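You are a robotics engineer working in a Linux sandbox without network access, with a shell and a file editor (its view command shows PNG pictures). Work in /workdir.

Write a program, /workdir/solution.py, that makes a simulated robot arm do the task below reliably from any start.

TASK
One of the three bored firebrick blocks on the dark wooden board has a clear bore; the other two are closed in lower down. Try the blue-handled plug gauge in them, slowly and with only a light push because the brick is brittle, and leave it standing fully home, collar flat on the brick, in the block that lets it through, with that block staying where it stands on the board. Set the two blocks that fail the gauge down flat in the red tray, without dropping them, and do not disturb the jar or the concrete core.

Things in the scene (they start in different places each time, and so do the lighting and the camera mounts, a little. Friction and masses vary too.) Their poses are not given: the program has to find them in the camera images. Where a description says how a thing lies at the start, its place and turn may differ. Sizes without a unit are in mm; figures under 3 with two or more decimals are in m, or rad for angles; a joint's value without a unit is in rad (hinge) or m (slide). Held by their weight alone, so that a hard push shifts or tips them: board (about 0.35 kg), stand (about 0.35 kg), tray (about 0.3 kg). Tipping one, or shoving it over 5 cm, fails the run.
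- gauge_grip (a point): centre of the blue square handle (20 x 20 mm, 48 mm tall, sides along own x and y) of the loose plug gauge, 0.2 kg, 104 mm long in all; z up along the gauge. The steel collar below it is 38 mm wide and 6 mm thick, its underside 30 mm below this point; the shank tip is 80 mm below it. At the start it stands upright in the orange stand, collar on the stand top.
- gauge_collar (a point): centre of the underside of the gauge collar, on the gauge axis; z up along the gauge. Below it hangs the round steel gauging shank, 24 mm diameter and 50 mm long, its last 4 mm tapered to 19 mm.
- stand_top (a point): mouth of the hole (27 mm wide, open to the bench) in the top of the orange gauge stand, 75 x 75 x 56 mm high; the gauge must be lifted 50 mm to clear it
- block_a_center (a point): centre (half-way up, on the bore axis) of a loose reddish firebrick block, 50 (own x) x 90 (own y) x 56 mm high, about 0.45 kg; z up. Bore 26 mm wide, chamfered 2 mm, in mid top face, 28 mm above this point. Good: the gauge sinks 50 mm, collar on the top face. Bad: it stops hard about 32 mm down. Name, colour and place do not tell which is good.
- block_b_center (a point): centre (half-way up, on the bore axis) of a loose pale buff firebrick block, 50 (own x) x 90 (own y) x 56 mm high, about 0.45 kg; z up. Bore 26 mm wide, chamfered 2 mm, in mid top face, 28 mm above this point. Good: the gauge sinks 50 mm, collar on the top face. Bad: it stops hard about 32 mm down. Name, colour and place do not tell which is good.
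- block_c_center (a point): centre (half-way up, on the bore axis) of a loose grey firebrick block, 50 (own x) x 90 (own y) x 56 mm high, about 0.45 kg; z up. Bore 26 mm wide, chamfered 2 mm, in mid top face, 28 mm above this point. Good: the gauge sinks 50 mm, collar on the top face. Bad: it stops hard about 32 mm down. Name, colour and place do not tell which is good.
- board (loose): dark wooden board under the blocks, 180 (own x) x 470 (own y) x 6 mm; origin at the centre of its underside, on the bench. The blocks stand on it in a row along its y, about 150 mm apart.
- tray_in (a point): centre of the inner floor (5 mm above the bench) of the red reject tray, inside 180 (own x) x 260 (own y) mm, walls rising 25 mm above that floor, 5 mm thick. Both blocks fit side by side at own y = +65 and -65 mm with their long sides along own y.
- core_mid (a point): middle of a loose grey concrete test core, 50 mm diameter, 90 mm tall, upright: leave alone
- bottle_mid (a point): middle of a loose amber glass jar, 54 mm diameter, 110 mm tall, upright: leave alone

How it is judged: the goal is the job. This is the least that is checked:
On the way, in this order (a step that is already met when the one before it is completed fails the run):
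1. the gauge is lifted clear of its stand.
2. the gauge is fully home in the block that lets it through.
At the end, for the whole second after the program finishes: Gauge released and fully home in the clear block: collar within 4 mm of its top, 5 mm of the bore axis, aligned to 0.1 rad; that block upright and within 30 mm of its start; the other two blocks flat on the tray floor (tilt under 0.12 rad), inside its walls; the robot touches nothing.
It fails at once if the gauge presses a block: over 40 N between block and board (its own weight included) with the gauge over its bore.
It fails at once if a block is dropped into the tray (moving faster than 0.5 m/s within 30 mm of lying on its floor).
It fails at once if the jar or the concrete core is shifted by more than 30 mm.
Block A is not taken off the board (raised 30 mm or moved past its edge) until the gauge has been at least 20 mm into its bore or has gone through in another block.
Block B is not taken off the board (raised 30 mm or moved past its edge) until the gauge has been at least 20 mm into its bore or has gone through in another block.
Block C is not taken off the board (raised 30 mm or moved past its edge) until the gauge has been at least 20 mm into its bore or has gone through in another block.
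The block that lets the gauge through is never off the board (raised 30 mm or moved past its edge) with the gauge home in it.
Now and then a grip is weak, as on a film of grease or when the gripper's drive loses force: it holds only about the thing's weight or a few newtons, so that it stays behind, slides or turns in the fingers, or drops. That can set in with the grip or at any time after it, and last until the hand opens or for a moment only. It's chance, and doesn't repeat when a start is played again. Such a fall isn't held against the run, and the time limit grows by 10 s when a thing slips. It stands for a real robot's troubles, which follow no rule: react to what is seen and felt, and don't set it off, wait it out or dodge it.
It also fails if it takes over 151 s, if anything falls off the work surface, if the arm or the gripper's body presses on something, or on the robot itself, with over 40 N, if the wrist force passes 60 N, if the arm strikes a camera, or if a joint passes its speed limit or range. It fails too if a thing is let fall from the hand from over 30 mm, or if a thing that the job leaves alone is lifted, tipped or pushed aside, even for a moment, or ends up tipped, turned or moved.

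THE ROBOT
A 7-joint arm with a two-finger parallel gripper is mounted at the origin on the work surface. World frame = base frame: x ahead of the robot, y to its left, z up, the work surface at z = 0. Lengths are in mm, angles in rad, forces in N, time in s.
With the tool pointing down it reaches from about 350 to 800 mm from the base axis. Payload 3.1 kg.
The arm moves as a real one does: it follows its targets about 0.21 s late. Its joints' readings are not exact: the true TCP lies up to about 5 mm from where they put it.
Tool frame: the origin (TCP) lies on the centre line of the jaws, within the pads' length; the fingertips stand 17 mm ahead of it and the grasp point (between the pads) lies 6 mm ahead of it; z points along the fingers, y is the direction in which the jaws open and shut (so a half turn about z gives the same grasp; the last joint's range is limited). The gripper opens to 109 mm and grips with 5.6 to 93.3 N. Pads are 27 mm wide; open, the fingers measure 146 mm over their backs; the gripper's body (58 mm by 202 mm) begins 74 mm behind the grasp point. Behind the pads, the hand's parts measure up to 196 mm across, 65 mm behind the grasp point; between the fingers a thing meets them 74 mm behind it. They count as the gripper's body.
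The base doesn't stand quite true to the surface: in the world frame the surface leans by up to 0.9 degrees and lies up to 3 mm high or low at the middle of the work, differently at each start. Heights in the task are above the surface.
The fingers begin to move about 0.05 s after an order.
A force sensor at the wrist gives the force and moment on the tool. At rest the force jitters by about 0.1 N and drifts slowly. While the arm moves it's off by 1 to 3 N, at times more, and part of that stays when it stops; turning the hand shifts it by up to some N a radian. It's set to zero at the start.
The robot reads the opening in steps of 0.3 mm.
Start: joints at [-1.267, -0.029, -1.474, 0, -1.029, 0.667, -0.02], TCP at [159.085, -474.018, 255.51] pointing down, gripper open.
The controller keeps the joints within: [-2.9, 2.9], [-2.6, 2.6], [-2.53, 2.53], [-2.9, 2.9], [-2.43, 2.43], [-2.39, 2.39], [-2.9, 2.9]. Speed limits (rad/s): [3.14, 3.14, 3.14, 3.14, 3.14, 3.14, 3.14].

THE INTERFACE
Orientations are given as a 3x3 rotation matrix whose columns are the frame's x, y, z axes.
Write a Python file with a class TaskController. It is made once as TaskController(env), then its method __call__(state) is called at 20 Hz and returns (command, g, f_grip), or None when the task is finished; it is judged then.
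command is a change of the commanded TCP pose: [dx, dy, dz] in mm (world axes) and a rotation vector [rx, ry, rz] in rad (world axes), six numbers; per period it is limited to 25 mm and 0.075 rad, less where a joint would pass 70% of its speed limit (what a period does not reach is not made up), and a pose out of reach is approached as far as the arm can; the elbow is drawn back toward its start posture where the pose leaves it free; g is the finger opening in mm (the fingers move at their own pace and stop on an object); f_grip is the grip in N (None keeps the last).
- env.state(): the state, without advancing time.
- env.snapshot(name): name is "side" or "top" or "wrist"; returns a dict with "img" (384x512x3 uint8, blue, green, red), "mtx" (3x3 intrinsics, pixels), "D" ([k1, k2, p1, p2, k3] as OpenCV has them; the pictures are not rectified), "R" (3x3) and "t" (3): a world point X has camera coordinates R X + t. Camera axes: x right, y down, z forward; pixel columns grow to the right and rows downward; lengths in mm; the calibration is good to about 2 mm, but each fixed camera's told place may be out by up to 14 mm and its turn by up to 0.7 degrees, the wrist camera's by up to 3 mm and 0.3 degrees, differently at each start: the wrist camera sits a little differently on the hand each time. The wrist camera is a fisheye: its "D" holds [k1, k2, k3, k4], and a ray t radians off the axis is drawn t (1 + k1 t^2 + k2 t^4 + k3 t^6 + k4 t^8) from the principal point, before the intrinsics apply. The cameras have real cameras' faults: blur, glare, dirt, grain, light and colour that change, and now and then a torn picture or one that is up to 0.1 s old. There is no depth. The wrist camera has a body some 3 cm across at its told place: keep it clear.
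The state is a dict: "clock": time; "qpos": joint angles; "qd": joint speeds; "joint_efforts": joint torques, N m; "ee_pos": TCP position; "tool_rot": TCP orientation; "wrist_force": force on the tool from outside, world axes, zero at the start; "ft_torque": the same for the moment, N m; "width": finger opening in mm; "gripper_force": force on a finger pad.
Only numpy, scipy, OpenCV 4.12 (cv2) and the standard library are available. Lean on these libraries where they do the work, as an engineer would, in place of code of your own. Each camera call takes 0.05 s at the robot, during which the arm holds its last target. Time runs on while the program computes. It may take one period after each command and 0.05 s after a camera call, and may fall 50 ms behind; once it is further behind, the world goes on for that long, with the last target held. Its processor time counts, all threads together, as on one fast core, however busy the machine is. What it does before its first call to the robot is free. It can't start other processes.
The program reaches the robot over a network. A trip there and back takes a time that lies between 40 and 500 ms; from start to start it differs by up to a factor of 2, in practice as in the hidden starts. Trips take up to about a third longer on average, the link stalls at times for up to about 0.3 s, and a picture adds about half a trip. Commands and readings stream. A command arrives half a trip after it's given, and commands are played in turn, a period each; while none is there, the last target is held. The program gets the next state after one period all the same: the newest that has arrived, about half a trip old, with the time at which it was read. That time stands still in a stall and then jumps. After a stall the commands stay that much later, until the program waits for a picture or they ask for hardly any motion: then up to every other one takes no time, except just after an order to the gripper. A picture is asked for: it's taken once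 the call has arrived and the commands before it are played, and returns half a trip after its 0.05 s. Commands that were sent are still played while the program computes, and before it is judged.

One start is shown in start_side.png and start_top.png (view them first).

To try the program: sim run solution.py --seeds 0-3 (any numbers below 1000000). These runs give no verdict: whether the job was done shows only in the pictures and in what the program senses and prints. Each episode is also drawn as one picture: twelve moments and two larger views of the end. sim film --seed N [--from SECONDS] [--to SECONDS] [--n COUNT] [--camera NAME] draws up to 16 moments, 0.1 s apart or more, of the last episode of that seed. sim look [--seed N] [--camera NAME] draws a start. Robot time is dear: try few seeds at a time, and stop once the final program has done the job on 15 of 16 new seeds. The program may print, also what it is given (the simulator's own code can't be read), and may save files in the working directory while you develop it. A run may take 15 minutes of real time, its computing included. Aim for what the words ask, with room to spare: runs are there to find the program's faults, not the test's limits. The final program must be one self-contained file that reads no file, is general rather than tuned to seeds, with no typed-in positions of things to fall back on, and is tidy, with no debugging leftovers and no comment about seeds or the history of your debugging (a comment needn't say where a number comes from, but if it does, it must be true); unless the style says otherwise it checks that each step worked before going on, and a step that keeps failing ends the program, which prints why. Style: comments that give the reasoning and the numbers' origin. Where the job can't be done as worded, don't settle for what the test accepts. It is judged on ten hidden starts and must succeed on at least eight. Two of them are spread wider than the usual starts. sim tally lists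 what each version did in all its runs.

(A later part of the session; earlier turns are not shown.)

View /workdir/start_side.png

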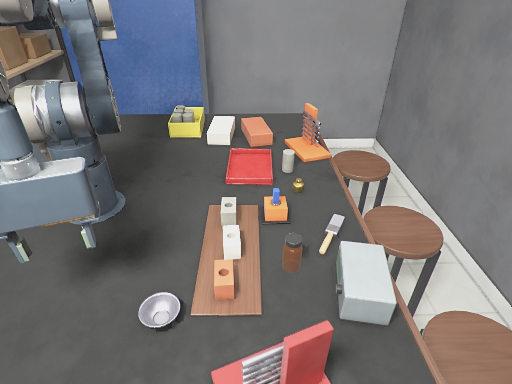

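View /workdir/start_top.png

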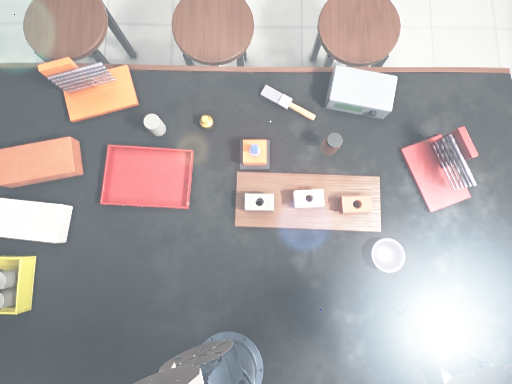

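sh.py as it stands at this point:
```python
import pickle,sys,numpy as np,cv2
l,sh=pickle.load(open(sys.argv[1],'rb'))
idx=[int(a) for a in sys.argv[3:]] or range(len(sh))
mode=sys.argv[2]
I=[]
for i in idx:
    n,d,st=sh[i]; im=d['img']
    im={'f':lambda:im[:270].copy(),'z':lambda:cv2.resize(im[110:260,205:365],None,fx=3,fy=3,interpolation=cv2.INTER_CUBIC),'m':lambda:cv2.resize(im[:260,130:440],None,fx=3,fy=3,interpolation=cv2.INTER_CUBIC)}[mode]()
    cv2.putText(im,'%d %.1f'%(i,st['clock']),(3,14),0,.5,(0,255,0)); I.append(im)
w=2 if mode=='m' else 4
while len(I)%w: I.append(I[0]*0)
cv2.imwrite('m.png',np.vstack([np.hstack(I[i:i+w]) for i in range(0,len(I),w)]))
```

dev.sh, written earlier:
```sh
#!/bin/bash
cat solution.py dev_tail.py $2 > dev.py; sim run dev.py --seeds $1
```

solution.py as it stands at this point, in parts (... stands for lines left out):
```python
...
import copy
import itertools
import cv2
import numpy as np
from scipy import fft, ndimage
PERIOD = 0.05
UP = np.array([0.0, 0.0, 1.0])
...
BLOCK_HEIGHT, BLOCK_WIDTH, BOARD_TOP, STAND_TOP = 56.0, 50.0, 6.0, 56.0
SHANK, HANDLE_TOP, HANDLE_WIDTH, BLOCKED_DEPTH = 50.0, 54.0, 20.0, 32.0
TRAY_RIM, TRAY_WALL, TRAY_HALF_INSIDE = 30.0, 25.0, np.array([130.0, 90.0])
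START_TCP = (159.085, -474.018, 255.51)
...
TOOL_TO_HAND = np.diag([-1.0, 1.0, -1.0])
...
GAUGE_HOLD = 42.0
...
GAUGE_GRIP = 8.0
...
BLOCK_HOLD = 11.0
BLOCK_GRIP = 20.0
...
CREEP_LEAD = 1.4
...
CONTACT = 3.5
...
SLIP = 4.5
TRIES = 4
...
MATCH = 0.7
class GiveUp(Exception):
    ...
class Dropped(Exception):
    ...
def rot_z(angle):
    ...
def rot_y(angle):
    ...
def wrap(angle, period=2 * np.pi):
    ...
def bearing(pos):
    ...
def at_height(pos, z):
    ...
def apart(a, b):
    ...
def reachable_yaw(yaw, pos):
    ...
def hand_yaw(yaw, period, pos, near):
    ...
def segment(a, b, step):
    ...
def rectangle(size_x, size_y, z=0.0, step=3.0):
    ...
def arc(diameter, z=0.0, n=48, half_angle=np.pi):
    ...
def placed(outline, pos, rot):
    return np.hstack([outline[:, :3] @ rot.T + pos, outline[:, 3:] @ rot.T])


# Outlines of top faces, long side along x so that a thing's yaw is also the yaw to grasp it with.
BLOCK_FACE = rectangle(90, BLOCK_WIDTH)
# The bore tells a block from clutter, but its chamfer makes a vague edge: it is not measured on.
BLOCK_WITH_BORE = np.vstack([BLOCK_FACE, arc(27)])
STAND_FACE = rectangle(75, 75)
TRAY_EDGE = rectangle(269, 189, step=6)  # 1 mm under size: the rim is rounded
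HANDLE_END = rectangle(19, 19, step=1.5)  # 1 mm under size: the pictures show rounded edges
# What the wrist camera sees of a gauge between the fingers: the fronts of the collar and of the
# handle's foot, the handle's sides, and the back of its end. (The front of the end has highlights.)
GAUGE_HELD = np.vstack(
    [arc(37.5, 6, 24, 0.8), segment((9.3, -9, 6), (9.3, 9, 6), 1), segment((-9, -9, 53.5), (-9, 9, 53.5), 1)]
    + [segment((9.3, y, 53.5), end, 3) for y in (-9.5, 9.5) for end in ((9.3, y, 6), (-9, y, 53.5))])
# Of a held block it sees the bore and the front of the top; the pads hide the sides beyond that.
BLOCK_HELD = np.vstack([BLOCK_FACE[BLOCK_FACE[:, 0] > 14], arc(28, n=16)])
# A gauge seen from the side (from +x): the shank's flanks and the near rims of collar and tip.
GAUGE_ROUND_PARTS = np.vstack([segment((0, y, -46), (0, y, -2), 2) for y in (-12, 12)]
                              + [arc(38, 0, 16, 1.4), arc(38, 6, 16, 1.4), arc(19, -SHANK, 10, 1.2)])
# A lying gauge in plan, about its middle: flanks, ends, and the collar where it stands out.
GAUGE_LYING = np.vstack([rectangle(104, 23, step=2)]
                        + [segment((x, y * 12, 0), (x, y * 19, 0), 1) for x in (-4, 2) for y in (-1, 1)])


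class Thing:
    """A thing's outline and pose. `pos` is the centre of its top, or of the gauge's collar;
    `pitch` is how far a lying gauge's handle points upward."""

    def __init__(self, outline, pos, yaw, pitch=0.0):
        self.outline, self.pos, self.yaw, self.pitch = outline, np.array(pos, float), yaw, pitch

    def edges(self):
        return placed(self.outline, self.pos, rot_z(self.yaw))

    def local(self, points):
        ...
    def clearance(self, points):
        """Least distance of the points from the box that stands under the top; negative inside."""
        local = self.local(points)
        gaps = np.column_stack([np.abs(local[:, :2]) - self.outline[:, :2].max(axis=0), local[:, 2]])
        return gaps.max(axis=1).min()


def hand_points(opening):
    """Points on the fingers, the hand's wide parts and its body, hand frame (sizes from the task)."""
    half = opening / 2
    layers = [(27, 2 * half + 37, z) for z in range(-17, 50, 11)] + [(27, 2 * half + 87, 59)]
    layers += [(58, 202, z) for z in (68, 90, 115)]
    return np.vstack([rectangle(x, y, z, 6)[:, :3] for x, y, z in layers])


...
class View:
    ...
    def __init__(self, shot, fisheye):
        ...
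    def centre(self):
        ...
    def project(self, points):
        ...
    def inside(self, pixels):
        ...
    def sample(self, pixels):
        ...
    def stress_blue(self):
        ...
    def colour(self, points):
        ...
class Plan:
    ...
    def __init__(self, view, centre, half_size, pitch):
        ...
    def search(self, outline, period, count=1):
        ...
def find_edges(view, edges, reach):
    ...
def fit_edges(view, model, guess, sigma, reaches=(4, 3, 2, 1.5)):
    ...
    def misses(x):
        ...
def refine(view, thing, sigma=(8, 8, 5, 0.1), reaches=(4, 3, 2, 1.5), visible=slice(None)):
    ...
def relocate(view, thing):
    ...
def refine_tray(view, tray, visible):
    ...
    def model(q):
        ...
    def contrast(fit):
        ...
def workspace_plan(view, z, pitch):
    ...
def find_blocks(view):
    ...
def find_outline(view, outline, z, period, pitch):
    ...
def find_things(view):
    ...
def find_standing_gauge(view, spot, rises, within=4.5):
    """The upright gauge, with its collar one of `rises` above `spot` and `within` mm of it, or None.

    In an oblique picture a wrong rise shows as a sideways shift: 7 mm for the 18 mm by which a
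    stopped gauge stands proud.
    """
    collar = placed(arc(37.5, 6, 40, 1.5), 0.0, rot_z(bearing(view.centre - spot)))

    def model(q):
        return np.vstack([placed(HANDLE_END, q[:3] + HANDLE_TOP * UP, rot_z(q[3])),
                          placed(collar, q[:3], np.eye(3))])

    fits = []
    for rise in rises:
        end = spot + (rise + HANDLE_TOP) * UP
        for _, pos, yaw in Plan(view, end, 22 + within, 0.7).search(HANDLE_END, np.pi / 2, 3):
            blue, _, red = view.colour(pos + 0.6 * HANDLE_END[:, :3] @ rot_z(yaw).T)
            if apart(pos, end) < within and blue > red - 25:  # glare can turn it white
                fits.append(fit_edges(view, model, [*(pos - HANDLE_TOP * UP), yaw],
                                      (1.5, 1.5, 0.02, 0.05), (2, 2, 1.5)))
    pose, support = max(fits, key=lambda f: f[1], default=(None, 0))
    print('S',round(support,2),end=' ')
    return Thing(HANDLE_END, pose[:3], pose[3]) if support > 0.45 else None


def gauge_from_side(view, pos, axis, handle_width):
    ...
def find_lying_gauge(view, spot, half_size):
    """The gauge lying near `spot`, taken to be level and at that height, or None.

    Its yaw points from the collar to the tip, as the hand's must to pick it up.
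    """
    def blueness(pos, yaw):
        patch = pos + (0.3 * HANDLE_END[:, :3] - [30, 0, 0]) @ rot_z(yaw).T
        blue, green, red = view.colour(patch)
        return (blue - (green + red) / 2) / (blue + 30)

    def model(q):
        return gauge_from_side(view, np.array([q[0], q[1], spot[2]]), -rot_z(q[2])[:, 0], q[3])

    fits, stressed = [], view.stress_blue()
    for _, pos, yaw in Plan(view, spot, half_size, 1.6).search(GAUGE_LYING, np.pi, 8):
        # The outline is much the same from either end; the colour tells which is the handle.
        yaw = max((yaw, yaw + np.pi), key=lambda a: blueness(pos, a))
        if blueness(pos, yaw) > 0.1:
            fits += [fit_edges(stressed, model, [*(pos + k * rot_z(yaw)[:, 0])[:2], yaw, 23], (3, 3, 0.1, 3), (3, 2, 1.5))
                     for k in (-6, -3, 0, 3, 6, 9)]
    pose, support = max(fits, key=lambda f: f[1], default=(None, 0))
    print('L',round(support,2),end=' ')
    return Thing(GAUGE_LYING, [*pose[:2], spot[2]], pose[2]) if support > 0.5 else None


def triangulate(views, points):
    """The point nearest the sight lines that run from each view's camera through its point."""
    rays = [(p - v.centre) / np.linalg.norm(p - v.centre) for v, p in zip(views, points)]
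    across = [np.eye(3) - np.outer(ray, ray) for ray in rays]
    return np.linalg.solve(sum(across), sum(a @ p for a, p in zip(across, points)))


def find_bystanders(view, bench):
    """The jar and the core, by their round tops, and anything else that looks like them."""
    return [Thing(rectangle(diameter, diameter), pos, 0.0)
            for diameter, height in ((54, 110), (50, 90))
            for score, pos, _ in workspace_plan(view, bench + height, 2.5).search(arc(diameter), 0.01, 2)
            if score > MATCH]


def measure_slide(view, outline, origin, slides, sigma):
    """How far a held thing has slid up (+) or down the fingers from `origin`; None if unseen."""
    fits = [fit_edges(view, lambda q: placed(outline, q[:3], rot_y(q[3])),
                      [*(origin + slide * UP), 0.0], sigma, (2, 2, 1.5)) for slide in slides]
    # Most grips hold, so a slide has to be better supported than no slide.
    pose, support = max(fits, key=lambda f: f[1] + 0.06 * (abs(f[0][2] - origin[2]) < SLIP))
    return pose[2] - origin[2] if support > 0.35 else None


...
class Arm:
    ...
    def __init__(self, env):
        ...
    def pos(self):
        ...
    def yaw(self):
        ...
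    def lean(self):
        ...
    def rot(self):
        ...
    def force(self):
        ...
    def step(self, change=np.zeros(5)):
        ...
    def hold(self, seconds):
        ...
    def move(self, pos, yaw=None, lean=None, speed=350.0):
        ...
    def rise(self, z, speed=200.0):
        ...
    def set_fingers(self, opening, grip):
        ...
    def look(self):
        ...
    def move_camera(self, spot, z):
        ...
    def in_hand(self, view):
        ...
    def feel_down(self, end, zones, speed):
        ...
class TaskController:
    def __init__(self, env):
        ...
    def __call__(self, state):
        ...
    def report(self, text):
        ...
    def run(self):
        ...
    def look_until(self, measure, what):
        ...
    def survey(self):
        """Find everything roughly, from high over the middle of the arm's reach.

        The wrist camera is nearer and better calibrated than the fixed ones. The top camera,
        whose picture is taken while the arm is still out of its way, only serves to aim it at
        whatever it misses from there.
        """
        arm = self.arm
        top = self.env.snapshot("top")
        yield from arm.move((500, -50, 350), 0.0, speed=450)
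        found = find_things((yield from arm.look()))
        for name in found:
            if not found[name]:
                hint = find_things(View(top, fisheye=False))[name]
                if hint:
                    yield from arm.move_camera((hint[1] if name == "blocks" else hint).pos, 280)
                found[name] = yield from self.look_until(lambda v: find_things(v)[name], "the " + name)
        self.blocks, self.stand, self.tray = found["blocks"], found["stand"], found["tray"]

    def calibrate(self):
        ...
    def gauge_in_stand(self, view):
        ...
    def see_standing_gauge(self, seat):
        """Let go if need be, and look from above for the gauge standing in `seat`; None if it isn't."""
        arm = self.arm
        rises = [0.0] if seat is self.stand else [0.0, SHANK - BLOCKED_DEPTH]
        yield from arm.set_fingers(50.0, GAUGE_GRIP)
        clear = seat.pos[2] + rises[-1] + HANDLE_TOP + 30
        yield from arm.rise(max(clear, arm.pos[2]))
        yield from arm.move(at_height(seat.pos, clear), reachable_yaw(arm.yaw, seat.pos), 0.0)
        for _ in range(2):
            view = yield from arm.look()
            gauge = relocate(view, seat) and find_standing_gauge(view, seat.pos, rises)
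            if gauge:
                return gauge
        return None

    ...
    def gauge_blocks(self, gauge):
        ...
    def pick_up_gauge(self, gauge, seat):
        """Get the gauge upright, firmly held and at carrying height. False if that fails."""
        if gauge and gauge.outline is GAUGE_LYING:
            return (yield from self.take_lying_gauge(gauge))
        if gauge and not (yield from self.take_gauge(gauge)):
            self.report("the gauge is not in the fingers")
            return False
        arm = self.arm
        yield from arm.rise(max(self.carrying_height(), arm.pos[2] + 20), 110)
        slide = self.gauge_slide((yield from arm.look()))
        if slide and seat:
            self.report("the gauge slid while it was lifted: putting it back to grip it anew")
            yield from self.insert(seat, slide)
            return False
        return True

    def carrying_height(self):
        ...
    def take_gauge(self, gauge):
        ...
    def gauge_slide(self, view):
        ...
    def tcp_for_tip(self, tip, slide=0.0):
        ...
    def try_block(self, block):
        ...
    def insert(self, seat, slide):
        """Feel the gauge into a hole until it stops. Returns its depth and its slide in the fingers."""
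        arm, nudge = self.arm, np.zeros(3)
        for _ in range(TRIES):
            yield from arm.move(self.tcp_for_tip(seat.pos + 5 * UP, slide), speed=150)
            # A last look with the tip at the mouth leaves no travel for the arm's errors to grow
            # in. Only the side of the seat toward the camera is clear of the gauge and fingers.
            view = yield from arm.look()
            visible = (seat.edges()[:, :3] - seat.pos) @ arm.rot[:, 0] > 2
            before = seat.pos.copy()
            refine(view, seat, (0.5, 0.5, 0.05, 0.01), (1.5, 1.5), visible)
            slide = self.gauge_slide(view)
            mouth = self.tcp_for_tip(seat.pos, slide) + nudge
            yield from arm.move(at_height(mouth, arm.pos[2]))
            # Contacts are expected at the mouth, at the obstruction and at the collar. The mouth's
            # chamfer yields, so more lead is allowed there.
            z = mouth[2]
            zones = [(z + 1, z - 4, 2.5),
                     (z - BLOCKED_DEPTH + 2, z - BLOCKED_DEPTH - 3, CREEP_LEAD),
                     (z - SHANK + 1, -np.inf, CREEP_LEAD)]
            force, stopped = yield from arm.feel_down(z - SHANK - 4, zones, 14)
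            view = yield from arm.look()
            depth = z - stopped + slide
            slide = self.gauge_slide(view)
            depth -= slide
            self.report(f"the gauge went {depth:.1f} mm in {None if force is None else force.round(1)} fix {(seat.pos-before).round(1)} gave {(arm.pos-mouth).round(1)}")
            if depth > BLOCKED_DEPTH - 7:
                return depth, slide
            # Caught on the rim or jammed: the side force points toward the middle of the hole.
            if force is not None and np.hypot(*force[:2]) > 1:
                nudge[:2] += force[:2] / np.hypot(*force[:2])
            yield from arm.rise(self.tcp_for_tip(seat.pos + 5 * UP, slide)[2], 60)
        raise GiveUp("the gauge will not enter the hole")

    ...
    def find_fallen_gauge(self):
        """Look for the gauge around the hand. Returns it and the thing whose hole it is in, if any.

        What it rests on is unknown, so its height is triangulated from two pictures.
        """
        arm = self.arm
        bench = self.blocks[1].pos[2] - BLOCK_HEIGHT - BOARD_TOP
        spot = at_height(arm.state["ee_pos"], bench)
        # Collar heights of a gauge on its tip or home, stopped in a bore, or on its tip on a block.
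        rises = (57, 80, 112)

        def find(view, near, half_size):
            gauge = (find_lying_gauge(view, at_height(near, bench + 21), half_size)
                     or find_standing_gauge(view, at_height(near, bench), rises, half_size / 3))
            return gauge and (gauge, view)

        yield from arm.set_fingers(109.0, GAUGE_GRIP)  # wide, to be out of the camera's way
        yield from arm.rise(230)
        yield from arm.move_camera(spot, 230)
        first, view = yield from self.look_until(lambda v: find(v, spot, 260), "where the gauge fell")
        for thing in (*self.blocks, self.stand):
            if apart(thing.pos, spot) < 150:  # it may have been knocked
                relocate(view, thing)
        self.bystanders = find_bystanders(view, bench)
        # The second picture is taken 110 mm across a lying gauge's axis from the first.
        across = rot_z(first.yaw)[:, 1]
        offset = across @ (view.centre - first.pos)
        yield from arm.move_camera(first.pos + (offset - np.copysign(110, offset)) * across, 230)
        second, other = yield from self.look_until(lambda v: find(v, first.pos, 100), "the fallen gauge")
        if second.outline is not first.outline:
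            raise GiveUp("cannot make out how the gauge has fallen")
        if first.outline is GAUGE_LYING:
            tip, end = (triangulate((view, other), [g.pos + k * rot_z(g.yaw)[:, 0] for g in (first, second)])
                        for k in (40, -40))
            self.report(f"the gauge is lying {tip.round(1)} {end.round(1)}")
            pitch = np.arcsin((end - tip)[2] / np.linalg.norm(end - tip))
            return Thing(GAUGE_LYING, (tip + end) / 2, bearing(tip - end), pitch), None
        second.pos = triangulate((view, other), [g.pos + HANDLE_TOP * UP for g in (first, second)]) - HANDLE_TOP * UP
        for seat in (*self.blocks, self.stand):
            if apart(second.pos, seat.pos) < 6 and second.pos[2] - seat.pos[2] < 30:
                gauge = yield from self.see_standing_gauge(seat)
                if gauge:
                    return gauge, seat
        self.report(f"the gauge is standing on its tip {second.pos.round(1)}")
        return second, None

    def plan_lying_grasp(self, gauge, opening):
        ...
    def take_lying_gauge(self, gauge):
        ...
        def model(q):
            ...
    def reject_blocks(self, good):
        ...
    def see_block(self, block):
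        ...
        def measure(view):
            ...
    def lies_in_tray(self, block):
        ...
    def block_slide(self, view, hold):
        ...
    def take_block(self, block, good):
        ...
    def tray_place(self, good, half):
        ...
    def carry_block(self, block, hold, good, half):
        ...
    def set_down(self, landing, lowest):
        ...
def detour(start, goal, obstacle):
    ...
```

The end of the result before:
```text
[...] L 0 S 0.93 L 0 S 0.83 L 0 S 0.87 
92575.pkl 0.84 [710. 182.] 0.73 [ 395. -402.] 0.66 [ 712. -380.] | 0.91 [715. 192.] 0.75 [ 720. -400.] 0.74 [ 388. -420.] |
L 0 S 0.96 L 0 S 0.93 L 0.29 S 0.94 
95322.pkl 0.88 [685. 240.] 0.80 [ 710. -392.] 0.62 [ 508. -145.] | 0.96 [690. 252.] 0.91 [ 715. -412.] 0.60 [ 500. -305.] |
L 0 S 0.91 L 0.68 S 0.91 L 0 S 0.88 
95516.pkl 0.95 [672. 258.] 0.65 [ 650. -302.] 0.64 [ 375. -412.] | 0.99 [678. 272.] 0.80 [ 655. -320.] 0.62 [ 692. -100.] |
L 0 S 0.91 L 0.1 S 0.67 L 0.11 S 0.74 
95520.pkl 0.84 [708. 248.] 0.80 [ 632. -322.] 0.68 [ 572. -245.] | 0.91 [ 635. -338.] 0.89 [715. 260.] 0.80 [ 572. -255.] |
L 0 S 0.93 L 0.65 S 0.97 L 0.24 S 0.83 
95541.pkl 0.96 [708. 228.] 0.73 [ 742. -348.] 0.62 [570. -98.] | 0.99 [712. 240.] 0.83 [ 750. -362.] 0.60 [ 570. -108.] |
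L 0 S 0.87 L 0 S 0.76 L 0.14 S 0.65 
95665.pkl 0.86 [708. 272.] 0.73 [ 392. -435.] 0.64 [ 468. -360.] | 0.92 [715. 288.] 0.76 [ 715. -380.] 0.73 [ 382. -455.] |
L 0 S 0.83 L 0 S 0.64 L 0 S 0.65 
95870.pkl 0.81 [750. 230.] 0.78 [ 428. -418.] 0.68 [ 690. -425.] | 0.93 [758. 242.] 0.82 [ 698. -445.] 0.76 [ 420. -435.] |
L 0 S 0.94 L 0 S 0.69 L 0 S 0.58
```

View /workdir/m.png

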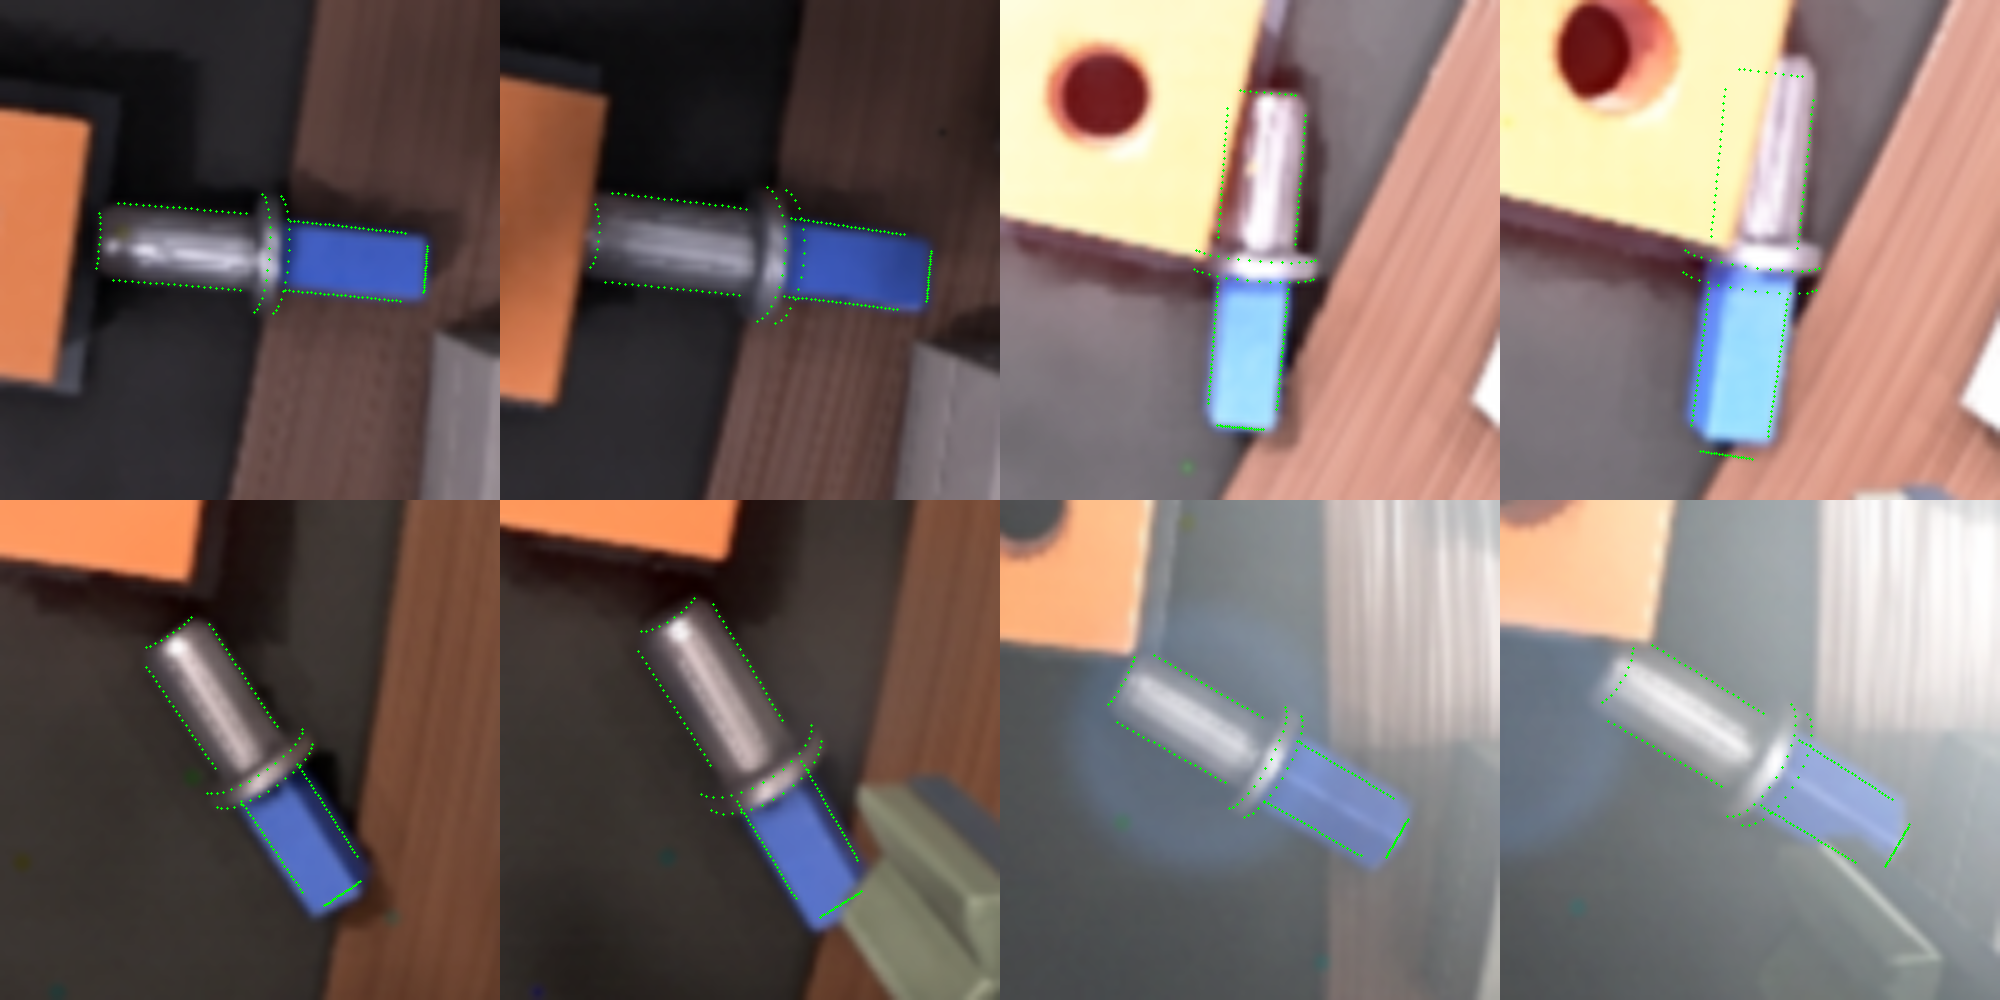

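```bash
cd /workdir; python3 - <<'E'
exec(open('ed.py').read())
rep("    print('L',round(support,2),end=' ')\n","")
rep("    print('S',round(support,2),end=' ')\n","")
rep('''    """A thing's outline and pose. `pos` is the centre of its top, or of the gauge's collar;
    `pitch` is how far a lying gauge's handle points upward."""

    def __init__(self, outline, pos, yaw, pitch=0.0):
        self.outline, self.pos, self.yaw, self.pitch = outline, np.array(pos, float), yaw, pitch''','''    """A thing with a flat top: its outline, the centre of that top and its yaw."""

    def __init__(self, outline, pos, yaw):
        self.outline, self.pos, self.yaw = outline, np.array(pos, float), yaw''')
rep('''def hand_points(''','''class Gauge:
    """The gauge as seen at rest. `pos` is the centre of the collar's underside. If it is lying,
    `yaw` points from there to the tip and `pitch` is how far the handle points upward."""

    def __init__(self, pos, yaw, support, lying=False):
        self.pos, self.yaw, self.support, self.lying, self.pitch = pos, yaw, support, lying, 0.0


def hand_points(''')
rep("Thing(HANDLE_END, pose[:3], pose[3]) if","Gauge(pose[:3], pose[3], support) if")
rep("Thing(GAUGE_LYING, [*pose[:2], spot[2]], pose[2]) if","Gauge(at_height(pose, spot[2]), pose[2], support, lying=True) if")
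rep('''at that height, or None.

    Its yaw points from the collar to the tip, as the hand's must to pick it up.
    """''','''at that height, or None."""''')
rep("gauge and gauge.outline is GAUGE_LYING","gauge and gauge.lying")
between("def find_bystanders(","def measure_slide(",'''def find_bystanders(view, blocks):
    """Boxes round the jar and the core, and round anything else off the board that looks like them.

    Their round tops are alike enough in size and height for one search, if the boxes are generous.
    """
    matches = workspace_plan(view, 100, 2.5).search(arc(48), 0.01, 4)
    return [Thing(rectangle(76, 76), at_height(pos, 115), 0.0) for score, pos, _ in matches
            if score > 0.62 and min(apart(pos, block.pos) for block in blocks) > 130]


''')
rep('''        found = find_things((yield from arm.look()))
''','''        view = yield from arm.look()
        found = find_things(view)
''')
rep('''found["stand"], found["tray"]
''','''found["stand"], found["tray"]
        self.bystanders = find_bystanders(view, self.blocks)
''')
rep("        self.bystanders = find_bystanders(view, bench)\n","")
rep('''            gauge = (find_lying_gauge(view, at_height(near, bench + 21), half_size)
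                     or find_standing_gauge(view, at_height(near, bench), rises, half_size / 3))
            return gauge and (gauge, view)
''','''            seen = [find_lying_gauge(view, at_height(near, bench + 21), half_size),
                    find_standing_gauge(view, at_height(near, bench), rises, half_size / 3)]
            return any(seen) and (max(filter(None, seen), key=lambda g: g.support), view)
''')
rep("second.outline is not first.outline","second.lying != first.lying")
between("        if first.outline is GAUGE_LYING:","        second.pos = triangulate",'''        if second.lying:
            tip, end = (triangulate((view, other), [g.pos + k * rot_z(g.yaw)[:, 0] for g in (first, second)])
                        for k in (40, -40))
            second.pos, second.yaw = (tip + end) / 2, bearing(tip - end)
            second.pitch = np.arctan2(end[2] - tip[2], apart(end, tip))
            self.report(f"the gauge is lying {tip.round(1)} {end.round(1)} {second.pitch:.2f}")
            return second, None
''')
save()
E
cat > drop2.py <<'E'

_tb0=_Base.try_block
def _try(self,block):
    self._ntry=getattr(self,'_ntry',0)+1; self._t0=len(self._log)
    return (yield from _tb0(self,block))
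_Base.try_block=_try
def HOOK(s,st,r):
    if getattr(s,'_ntry',0)==NTRY and ND<=len(s._log)-s._t0<ND+6:
        if len(s._log)-s._t0==ND: print('DROP',s.arm.pos)
        return r[0],30,r[2]
    return r
E
(cat drop2.py; echo "NTRY,ND=1,9") > h.py; ./dev.sh 23-24 h.py | grep -v "   slide"
```

```text
seed 23: ran (21.99 s, 0.67 s of it while the program computed)
  peaks (forces smoothed over 0.04 s; joint_speed as a share of its limit): {'wrist_N': 3.74, 'joint_speed': 0.4}
  printed:
       9.2 s  camera error [ 0.2 -0.6]
      11.9 s  gauge gripped [ -0.4  -0.1 -41.7] 0.83 [0.4 0.3 0.1]
    DROP [ 537.23945697 -184.65407456  181.74769292]
      15.5 s  the gauge has left the fingers
      20.5 s  giving up: cannot make out how the gauge has fallen
    d/run_17992198816.pkl
seed 24: ran (27.52 s, 0.83 s of it while the program computed)
  peaks (forces smoothed over 0.04 s; joint_speed as a share of its limit): {'wrist_N': 5.38, 'joint_speed': 0.4}
  printed:
       9.7 s  camera error [-4.  -3.5]
      12.6 s  gauge gripped [ -1.7  -1.3 -42.2] 0.56 [ 1.2 -0.8  4.1]
    DROP [ 591.18975654 -256.90984453  182.24648852]
      16.2 s  the gauge has left the fingers
      26.0 s  giving up: cannot see the fallen gauge
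    d/run_17992198889.pkl
seed 23 drawn, picture: /workdir/pics/film_22_23.png
seed 24 drawn, picture: /workdir/pics/film_22_24.png
2 run
```

```bash
cd /workdir; python3 sh.py d/run_17992198816.pkl m 6 7; cp m.png m2.png;  python3 sh.py d/run_17992198889.pkl m 2 3 6 7; python3 -c "
import cv2,numpy as np
cv2.imwrite('m.png',np.vstack([cv2.imread('m2.png'),cv2.imread('m.png')]))"; python3 sh.py d/run_17992198889.pkl f >/dev/null 2>&1 -- ; python3 - <<'E'
import pickle
for f in ('d/run_17992198816.pkl','d/run_17992198889.pkl'):
    l,sh=pickle.load(open(f,'rb')); print([(i,s[0],s[2]['ee_pos'].round()) for i,s in enumerate(sh)])
E
```

View /workdir/m.png

```text
[(0, 'wrist', array([ 158., -467.,  245.])), (1, 'top', array([ 158., -467.,  245.])), (2, 'wrist', array([500., -50., 350.])), (3, 'wrist', array([ 620., -150.,  150.])), (4, 'wrist', array([ 620., -150.,  150.])), (5, 'wrist', array([ 617., -151.,  106.])), (6, 'wrist', array([ 617., -151.,  182.])), (7, 'wrist', array([ 410., -151.,  230.])), (8, 'wrist', array([415., -37., 230.]))]
[(0, 'wrist', array([ 158., -467.,  246.])), (1, 'top', array([ 158., -467.,  246.])), (2, 'wrist', array([500., -50., 350.])), (3, 'wrist', array([ 678., -227.,  151.])), (4, 'wrist', array([ 678., -228.,  150.])), (5, 'wrist', array([ 673., -238.,  100.])), (6, 'wrist', array([ 673., -238.,  182.])), (7, 'wrist', array([ 484., -199.,  230.])), (8, 'wrist', array([470.,  55., 230.])), (9, 'wrist', array([470.,  55., 230.])), (10, 'wrist', array([485.,  79., 230.])), (11, 'wrist', array([446.,  71., 230.]))]
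```

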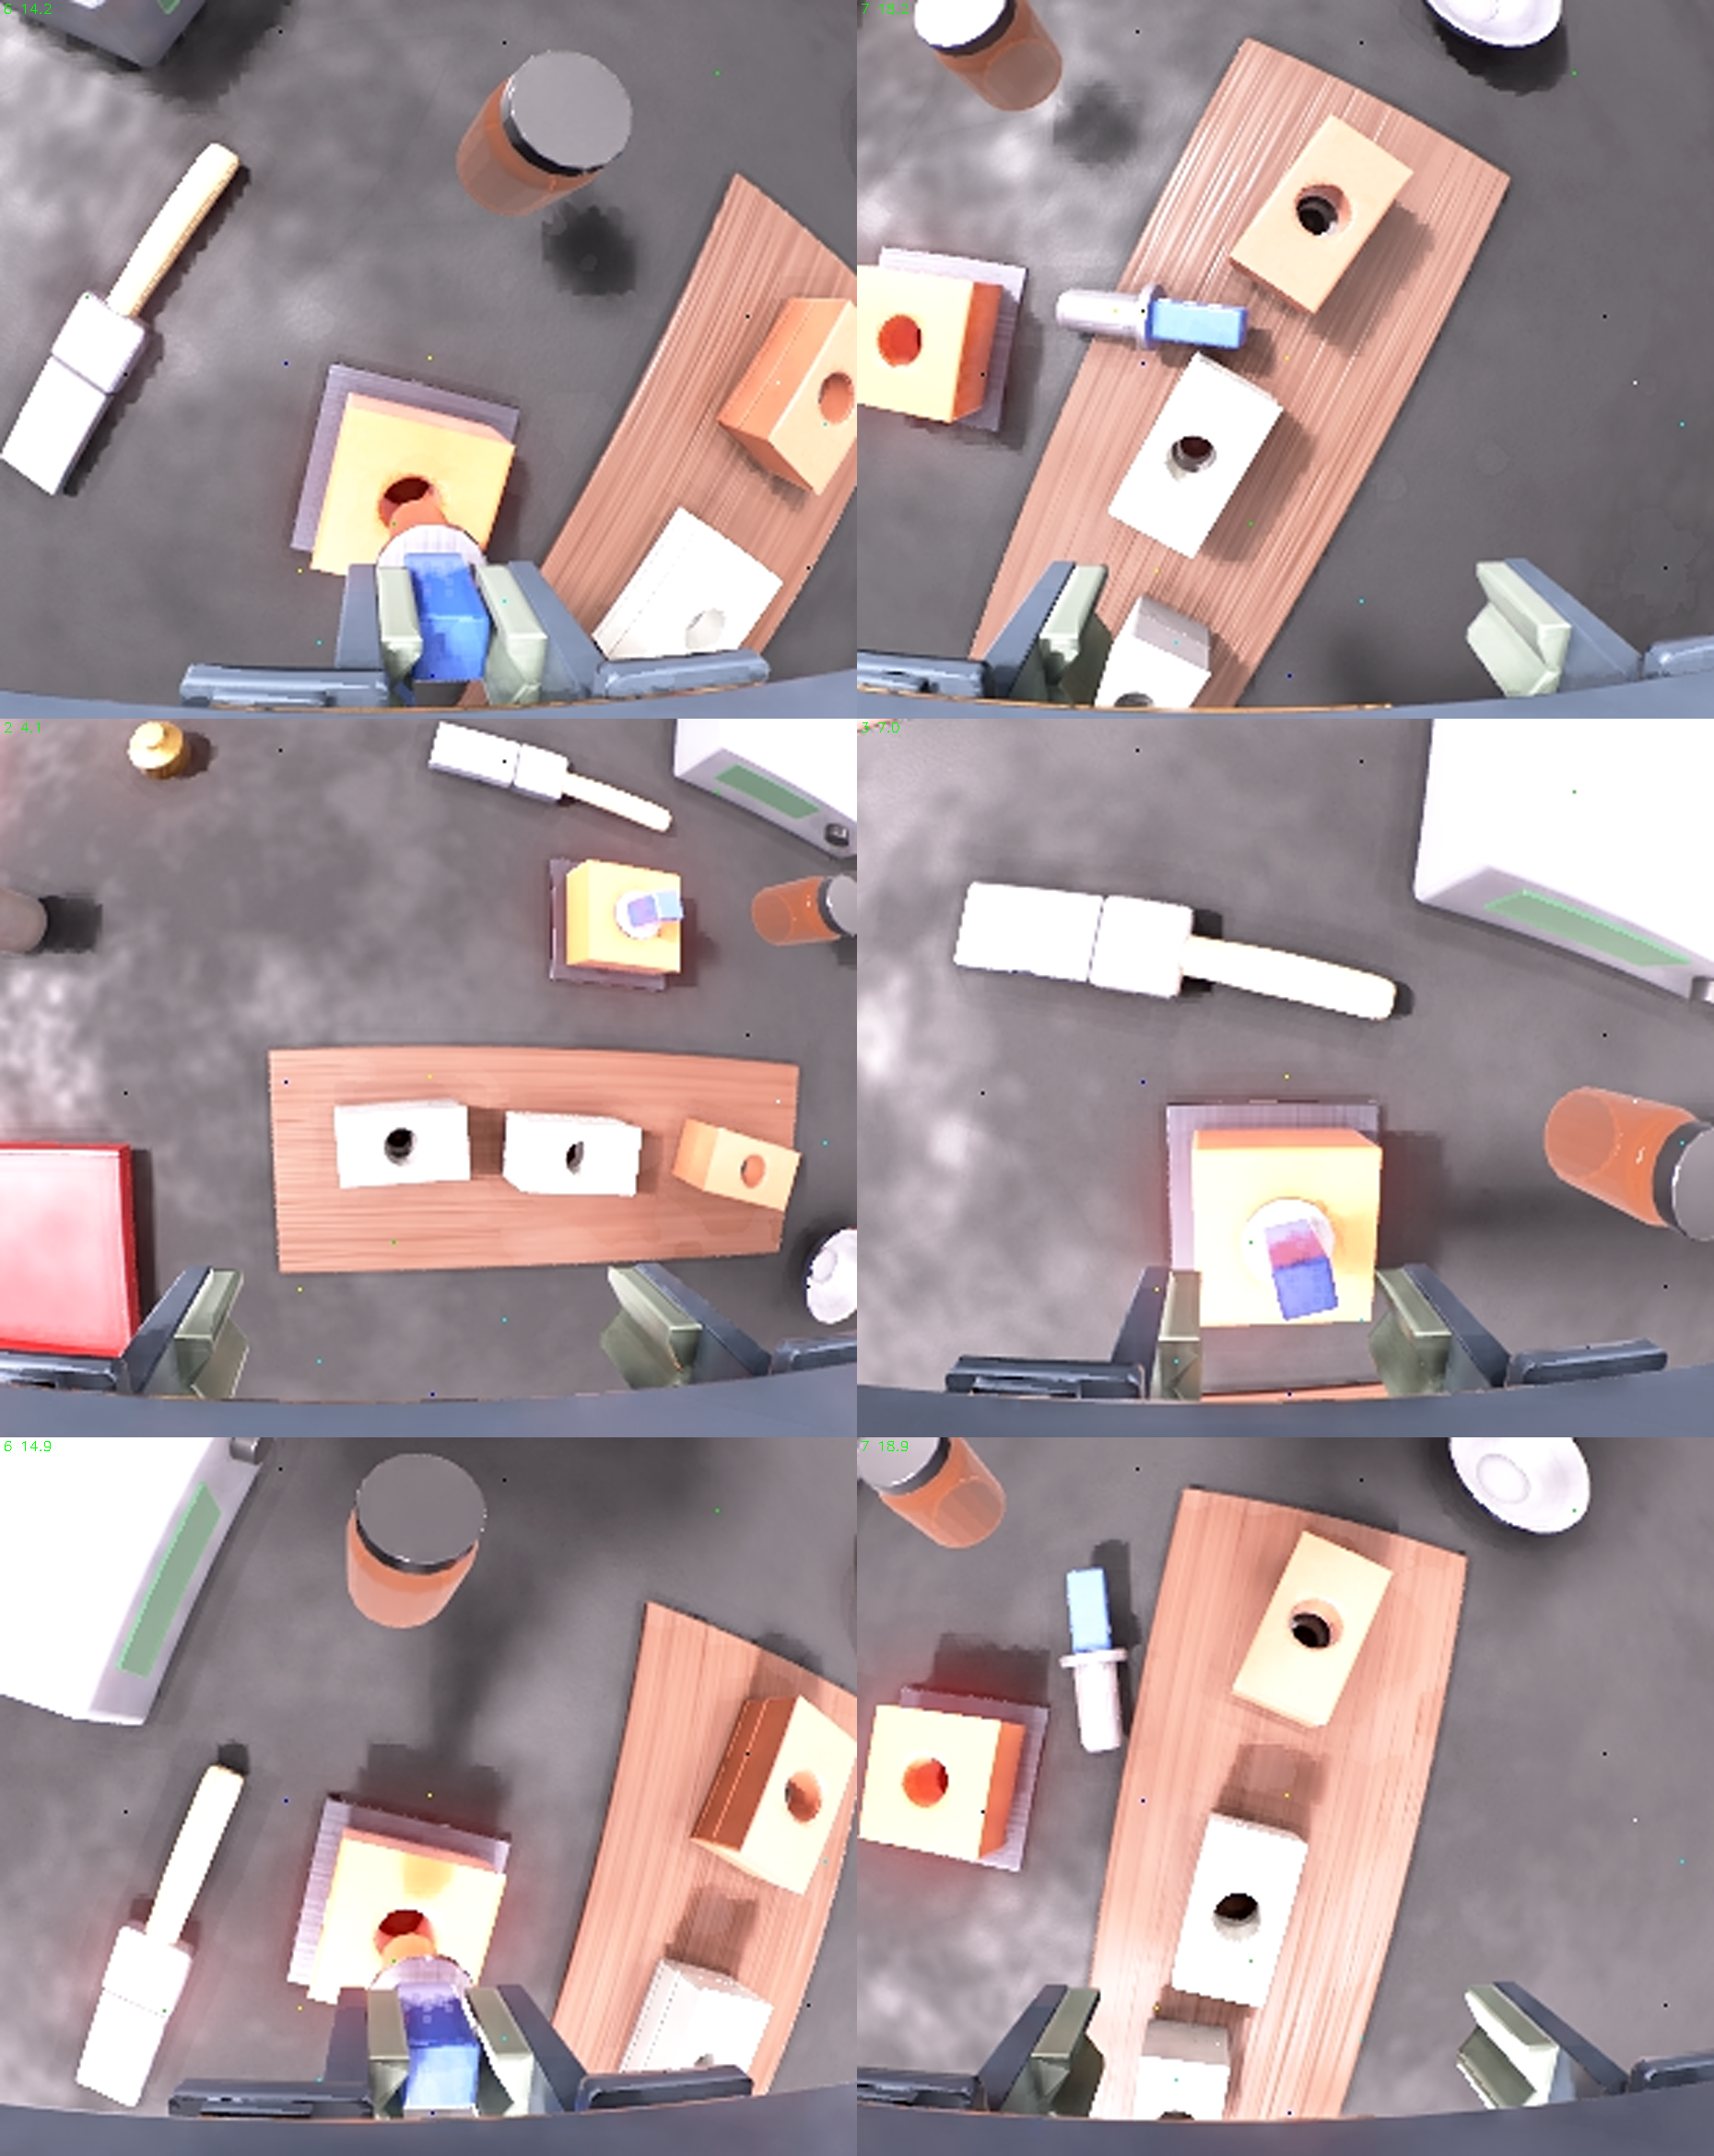

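```bash
cd /workdir; cat > t11.py <<'E'
from solution import *
import pickle,glob
np.set_printoptions(precision=1,suppress=True)
for f in ('d/run_17992198816.pkl','d/run_17992198889.pkl'):
    l,sh=pickle.load(open(f,'rb')); F=find_things(View(sh[2][1],True)); S=F['stand']
    for i in (2,3,4,6,7): 
        s=copy.deepcopy(S); s.outline=STAND_FACE; print('stand',i,relocate(View(sh[i][1],True),s),s.pos)
    for i in range(7,9):
        v=View(sh[i][1],True); sp=at_height(v.centre,23)
        print([(round(a,2),b[:2]) for a,b,_ in Plan(v,sp,260,1.6).search(GAUGE_LYING,np.pi,8)])
        for g in (find_lying_gauge(v,sp,260),find_standing_gauge(v,at_height(sp,2),(57,80,112),86)): print(i,g and (g.pos,g.yaw,g.support))
E
python3 t11.py| sed 's/np.float..//g;s/array//g'; python3 sh.py d/run_17992198816.pkl m 3 4 7 8
```

View /workdir/m.png

```text
stand 2 True [ 616.2 -147.8   61.8]
stand 3 True [ 617.  -149.9   62.3]
stand 4 True [ 617.5 -150.    63.8]
stand 6 True [ 617.6 -155.1   62.5]
stand 7 True [ 615.4 -147.    62.3]
[((0.67), ([ 499.2, -203.2])), ((0.5), ([ 553.6, -156.8])), ((0.48), ([ 414.4, -292.8])), ((0.47), ([502.4,   3.2])), ((0.47), ([ 500.8, -323.2])), ((0.45), ([ 355.2, -316.8])), ((0.43), ([459.2, -35.2])), ((0.43), ([ 488., -280.]))]
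7 (([ 500.9, -201.2,   23. ]), (0.27072707690164577), 0.7684993147850037)
7 (([ 461.1, -215.2,   59. ]), (0.28822480630830066), 0.4890923798084259)
[((0.64), ([ 498.3, -205.4])), ((0.49), ([506.3, 113. ])), ((0.48), ([461.5,  28.2])), ((0.48), ([ 552.7, -149.4])), ((0.45), ([451.9, -42.2])), ((0.44), ([375.1,  12.2])), ((0.43), ([ 370.3, -171.8])), ((0.42), ([ 426.3, -149.4]))]
8 (([503.9, 106.5,  23. ]), (4.447367240867457), 0.5186609029769897)
8 (([ 447.5, -182.7,   82. ]), (1.419056365909401), 0.5521820187568665)
stand 2 True [ 677.2 -227.    56.5]
stand 3 True [ 677.4 -232.3   55.5]
stand 4 True [ 677.7 -238.8   57.3]
stand 6 True [ 674.3 -252.    55.9]
stand 7 True [ 672.9 -234.3   58.6]
[((0.74), ([ 600. , -313.2])), ((0.47), ([ 411.2, -119.6])), ((0.44), ([ 502.4, -361.2])), ((0.43), ([ 313.6, -132.4])), ((0.43), ([ 505.6, -415.6])), ((0.42), ([611.2, -73.2])), ((0.41), ([542.4, -87.6])), ((0.41), ([ 529.6, -239.6]))]
7 (([612.9, -67.4,  23. ]), (1.1599793497841642), 0.6854137182235718)
7 None
[((0.5), ([409.8, -23.8])), ((0.44), ([510.6, 158.6])), ((0.44), ([593.8, 173. ])), ((0.43), ([368.2, 139.4])), ((0.43), ([445. , 136.2])), ((0.41), ([299.4, 121.8])), ((0.41), ([555.4, -22.2])), ((0.41), ([ 533., -171.]))]
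8 (([597.1, 178.8,  23. ]), (4.365042405709609), 0.5555381774902344)
8 None
```

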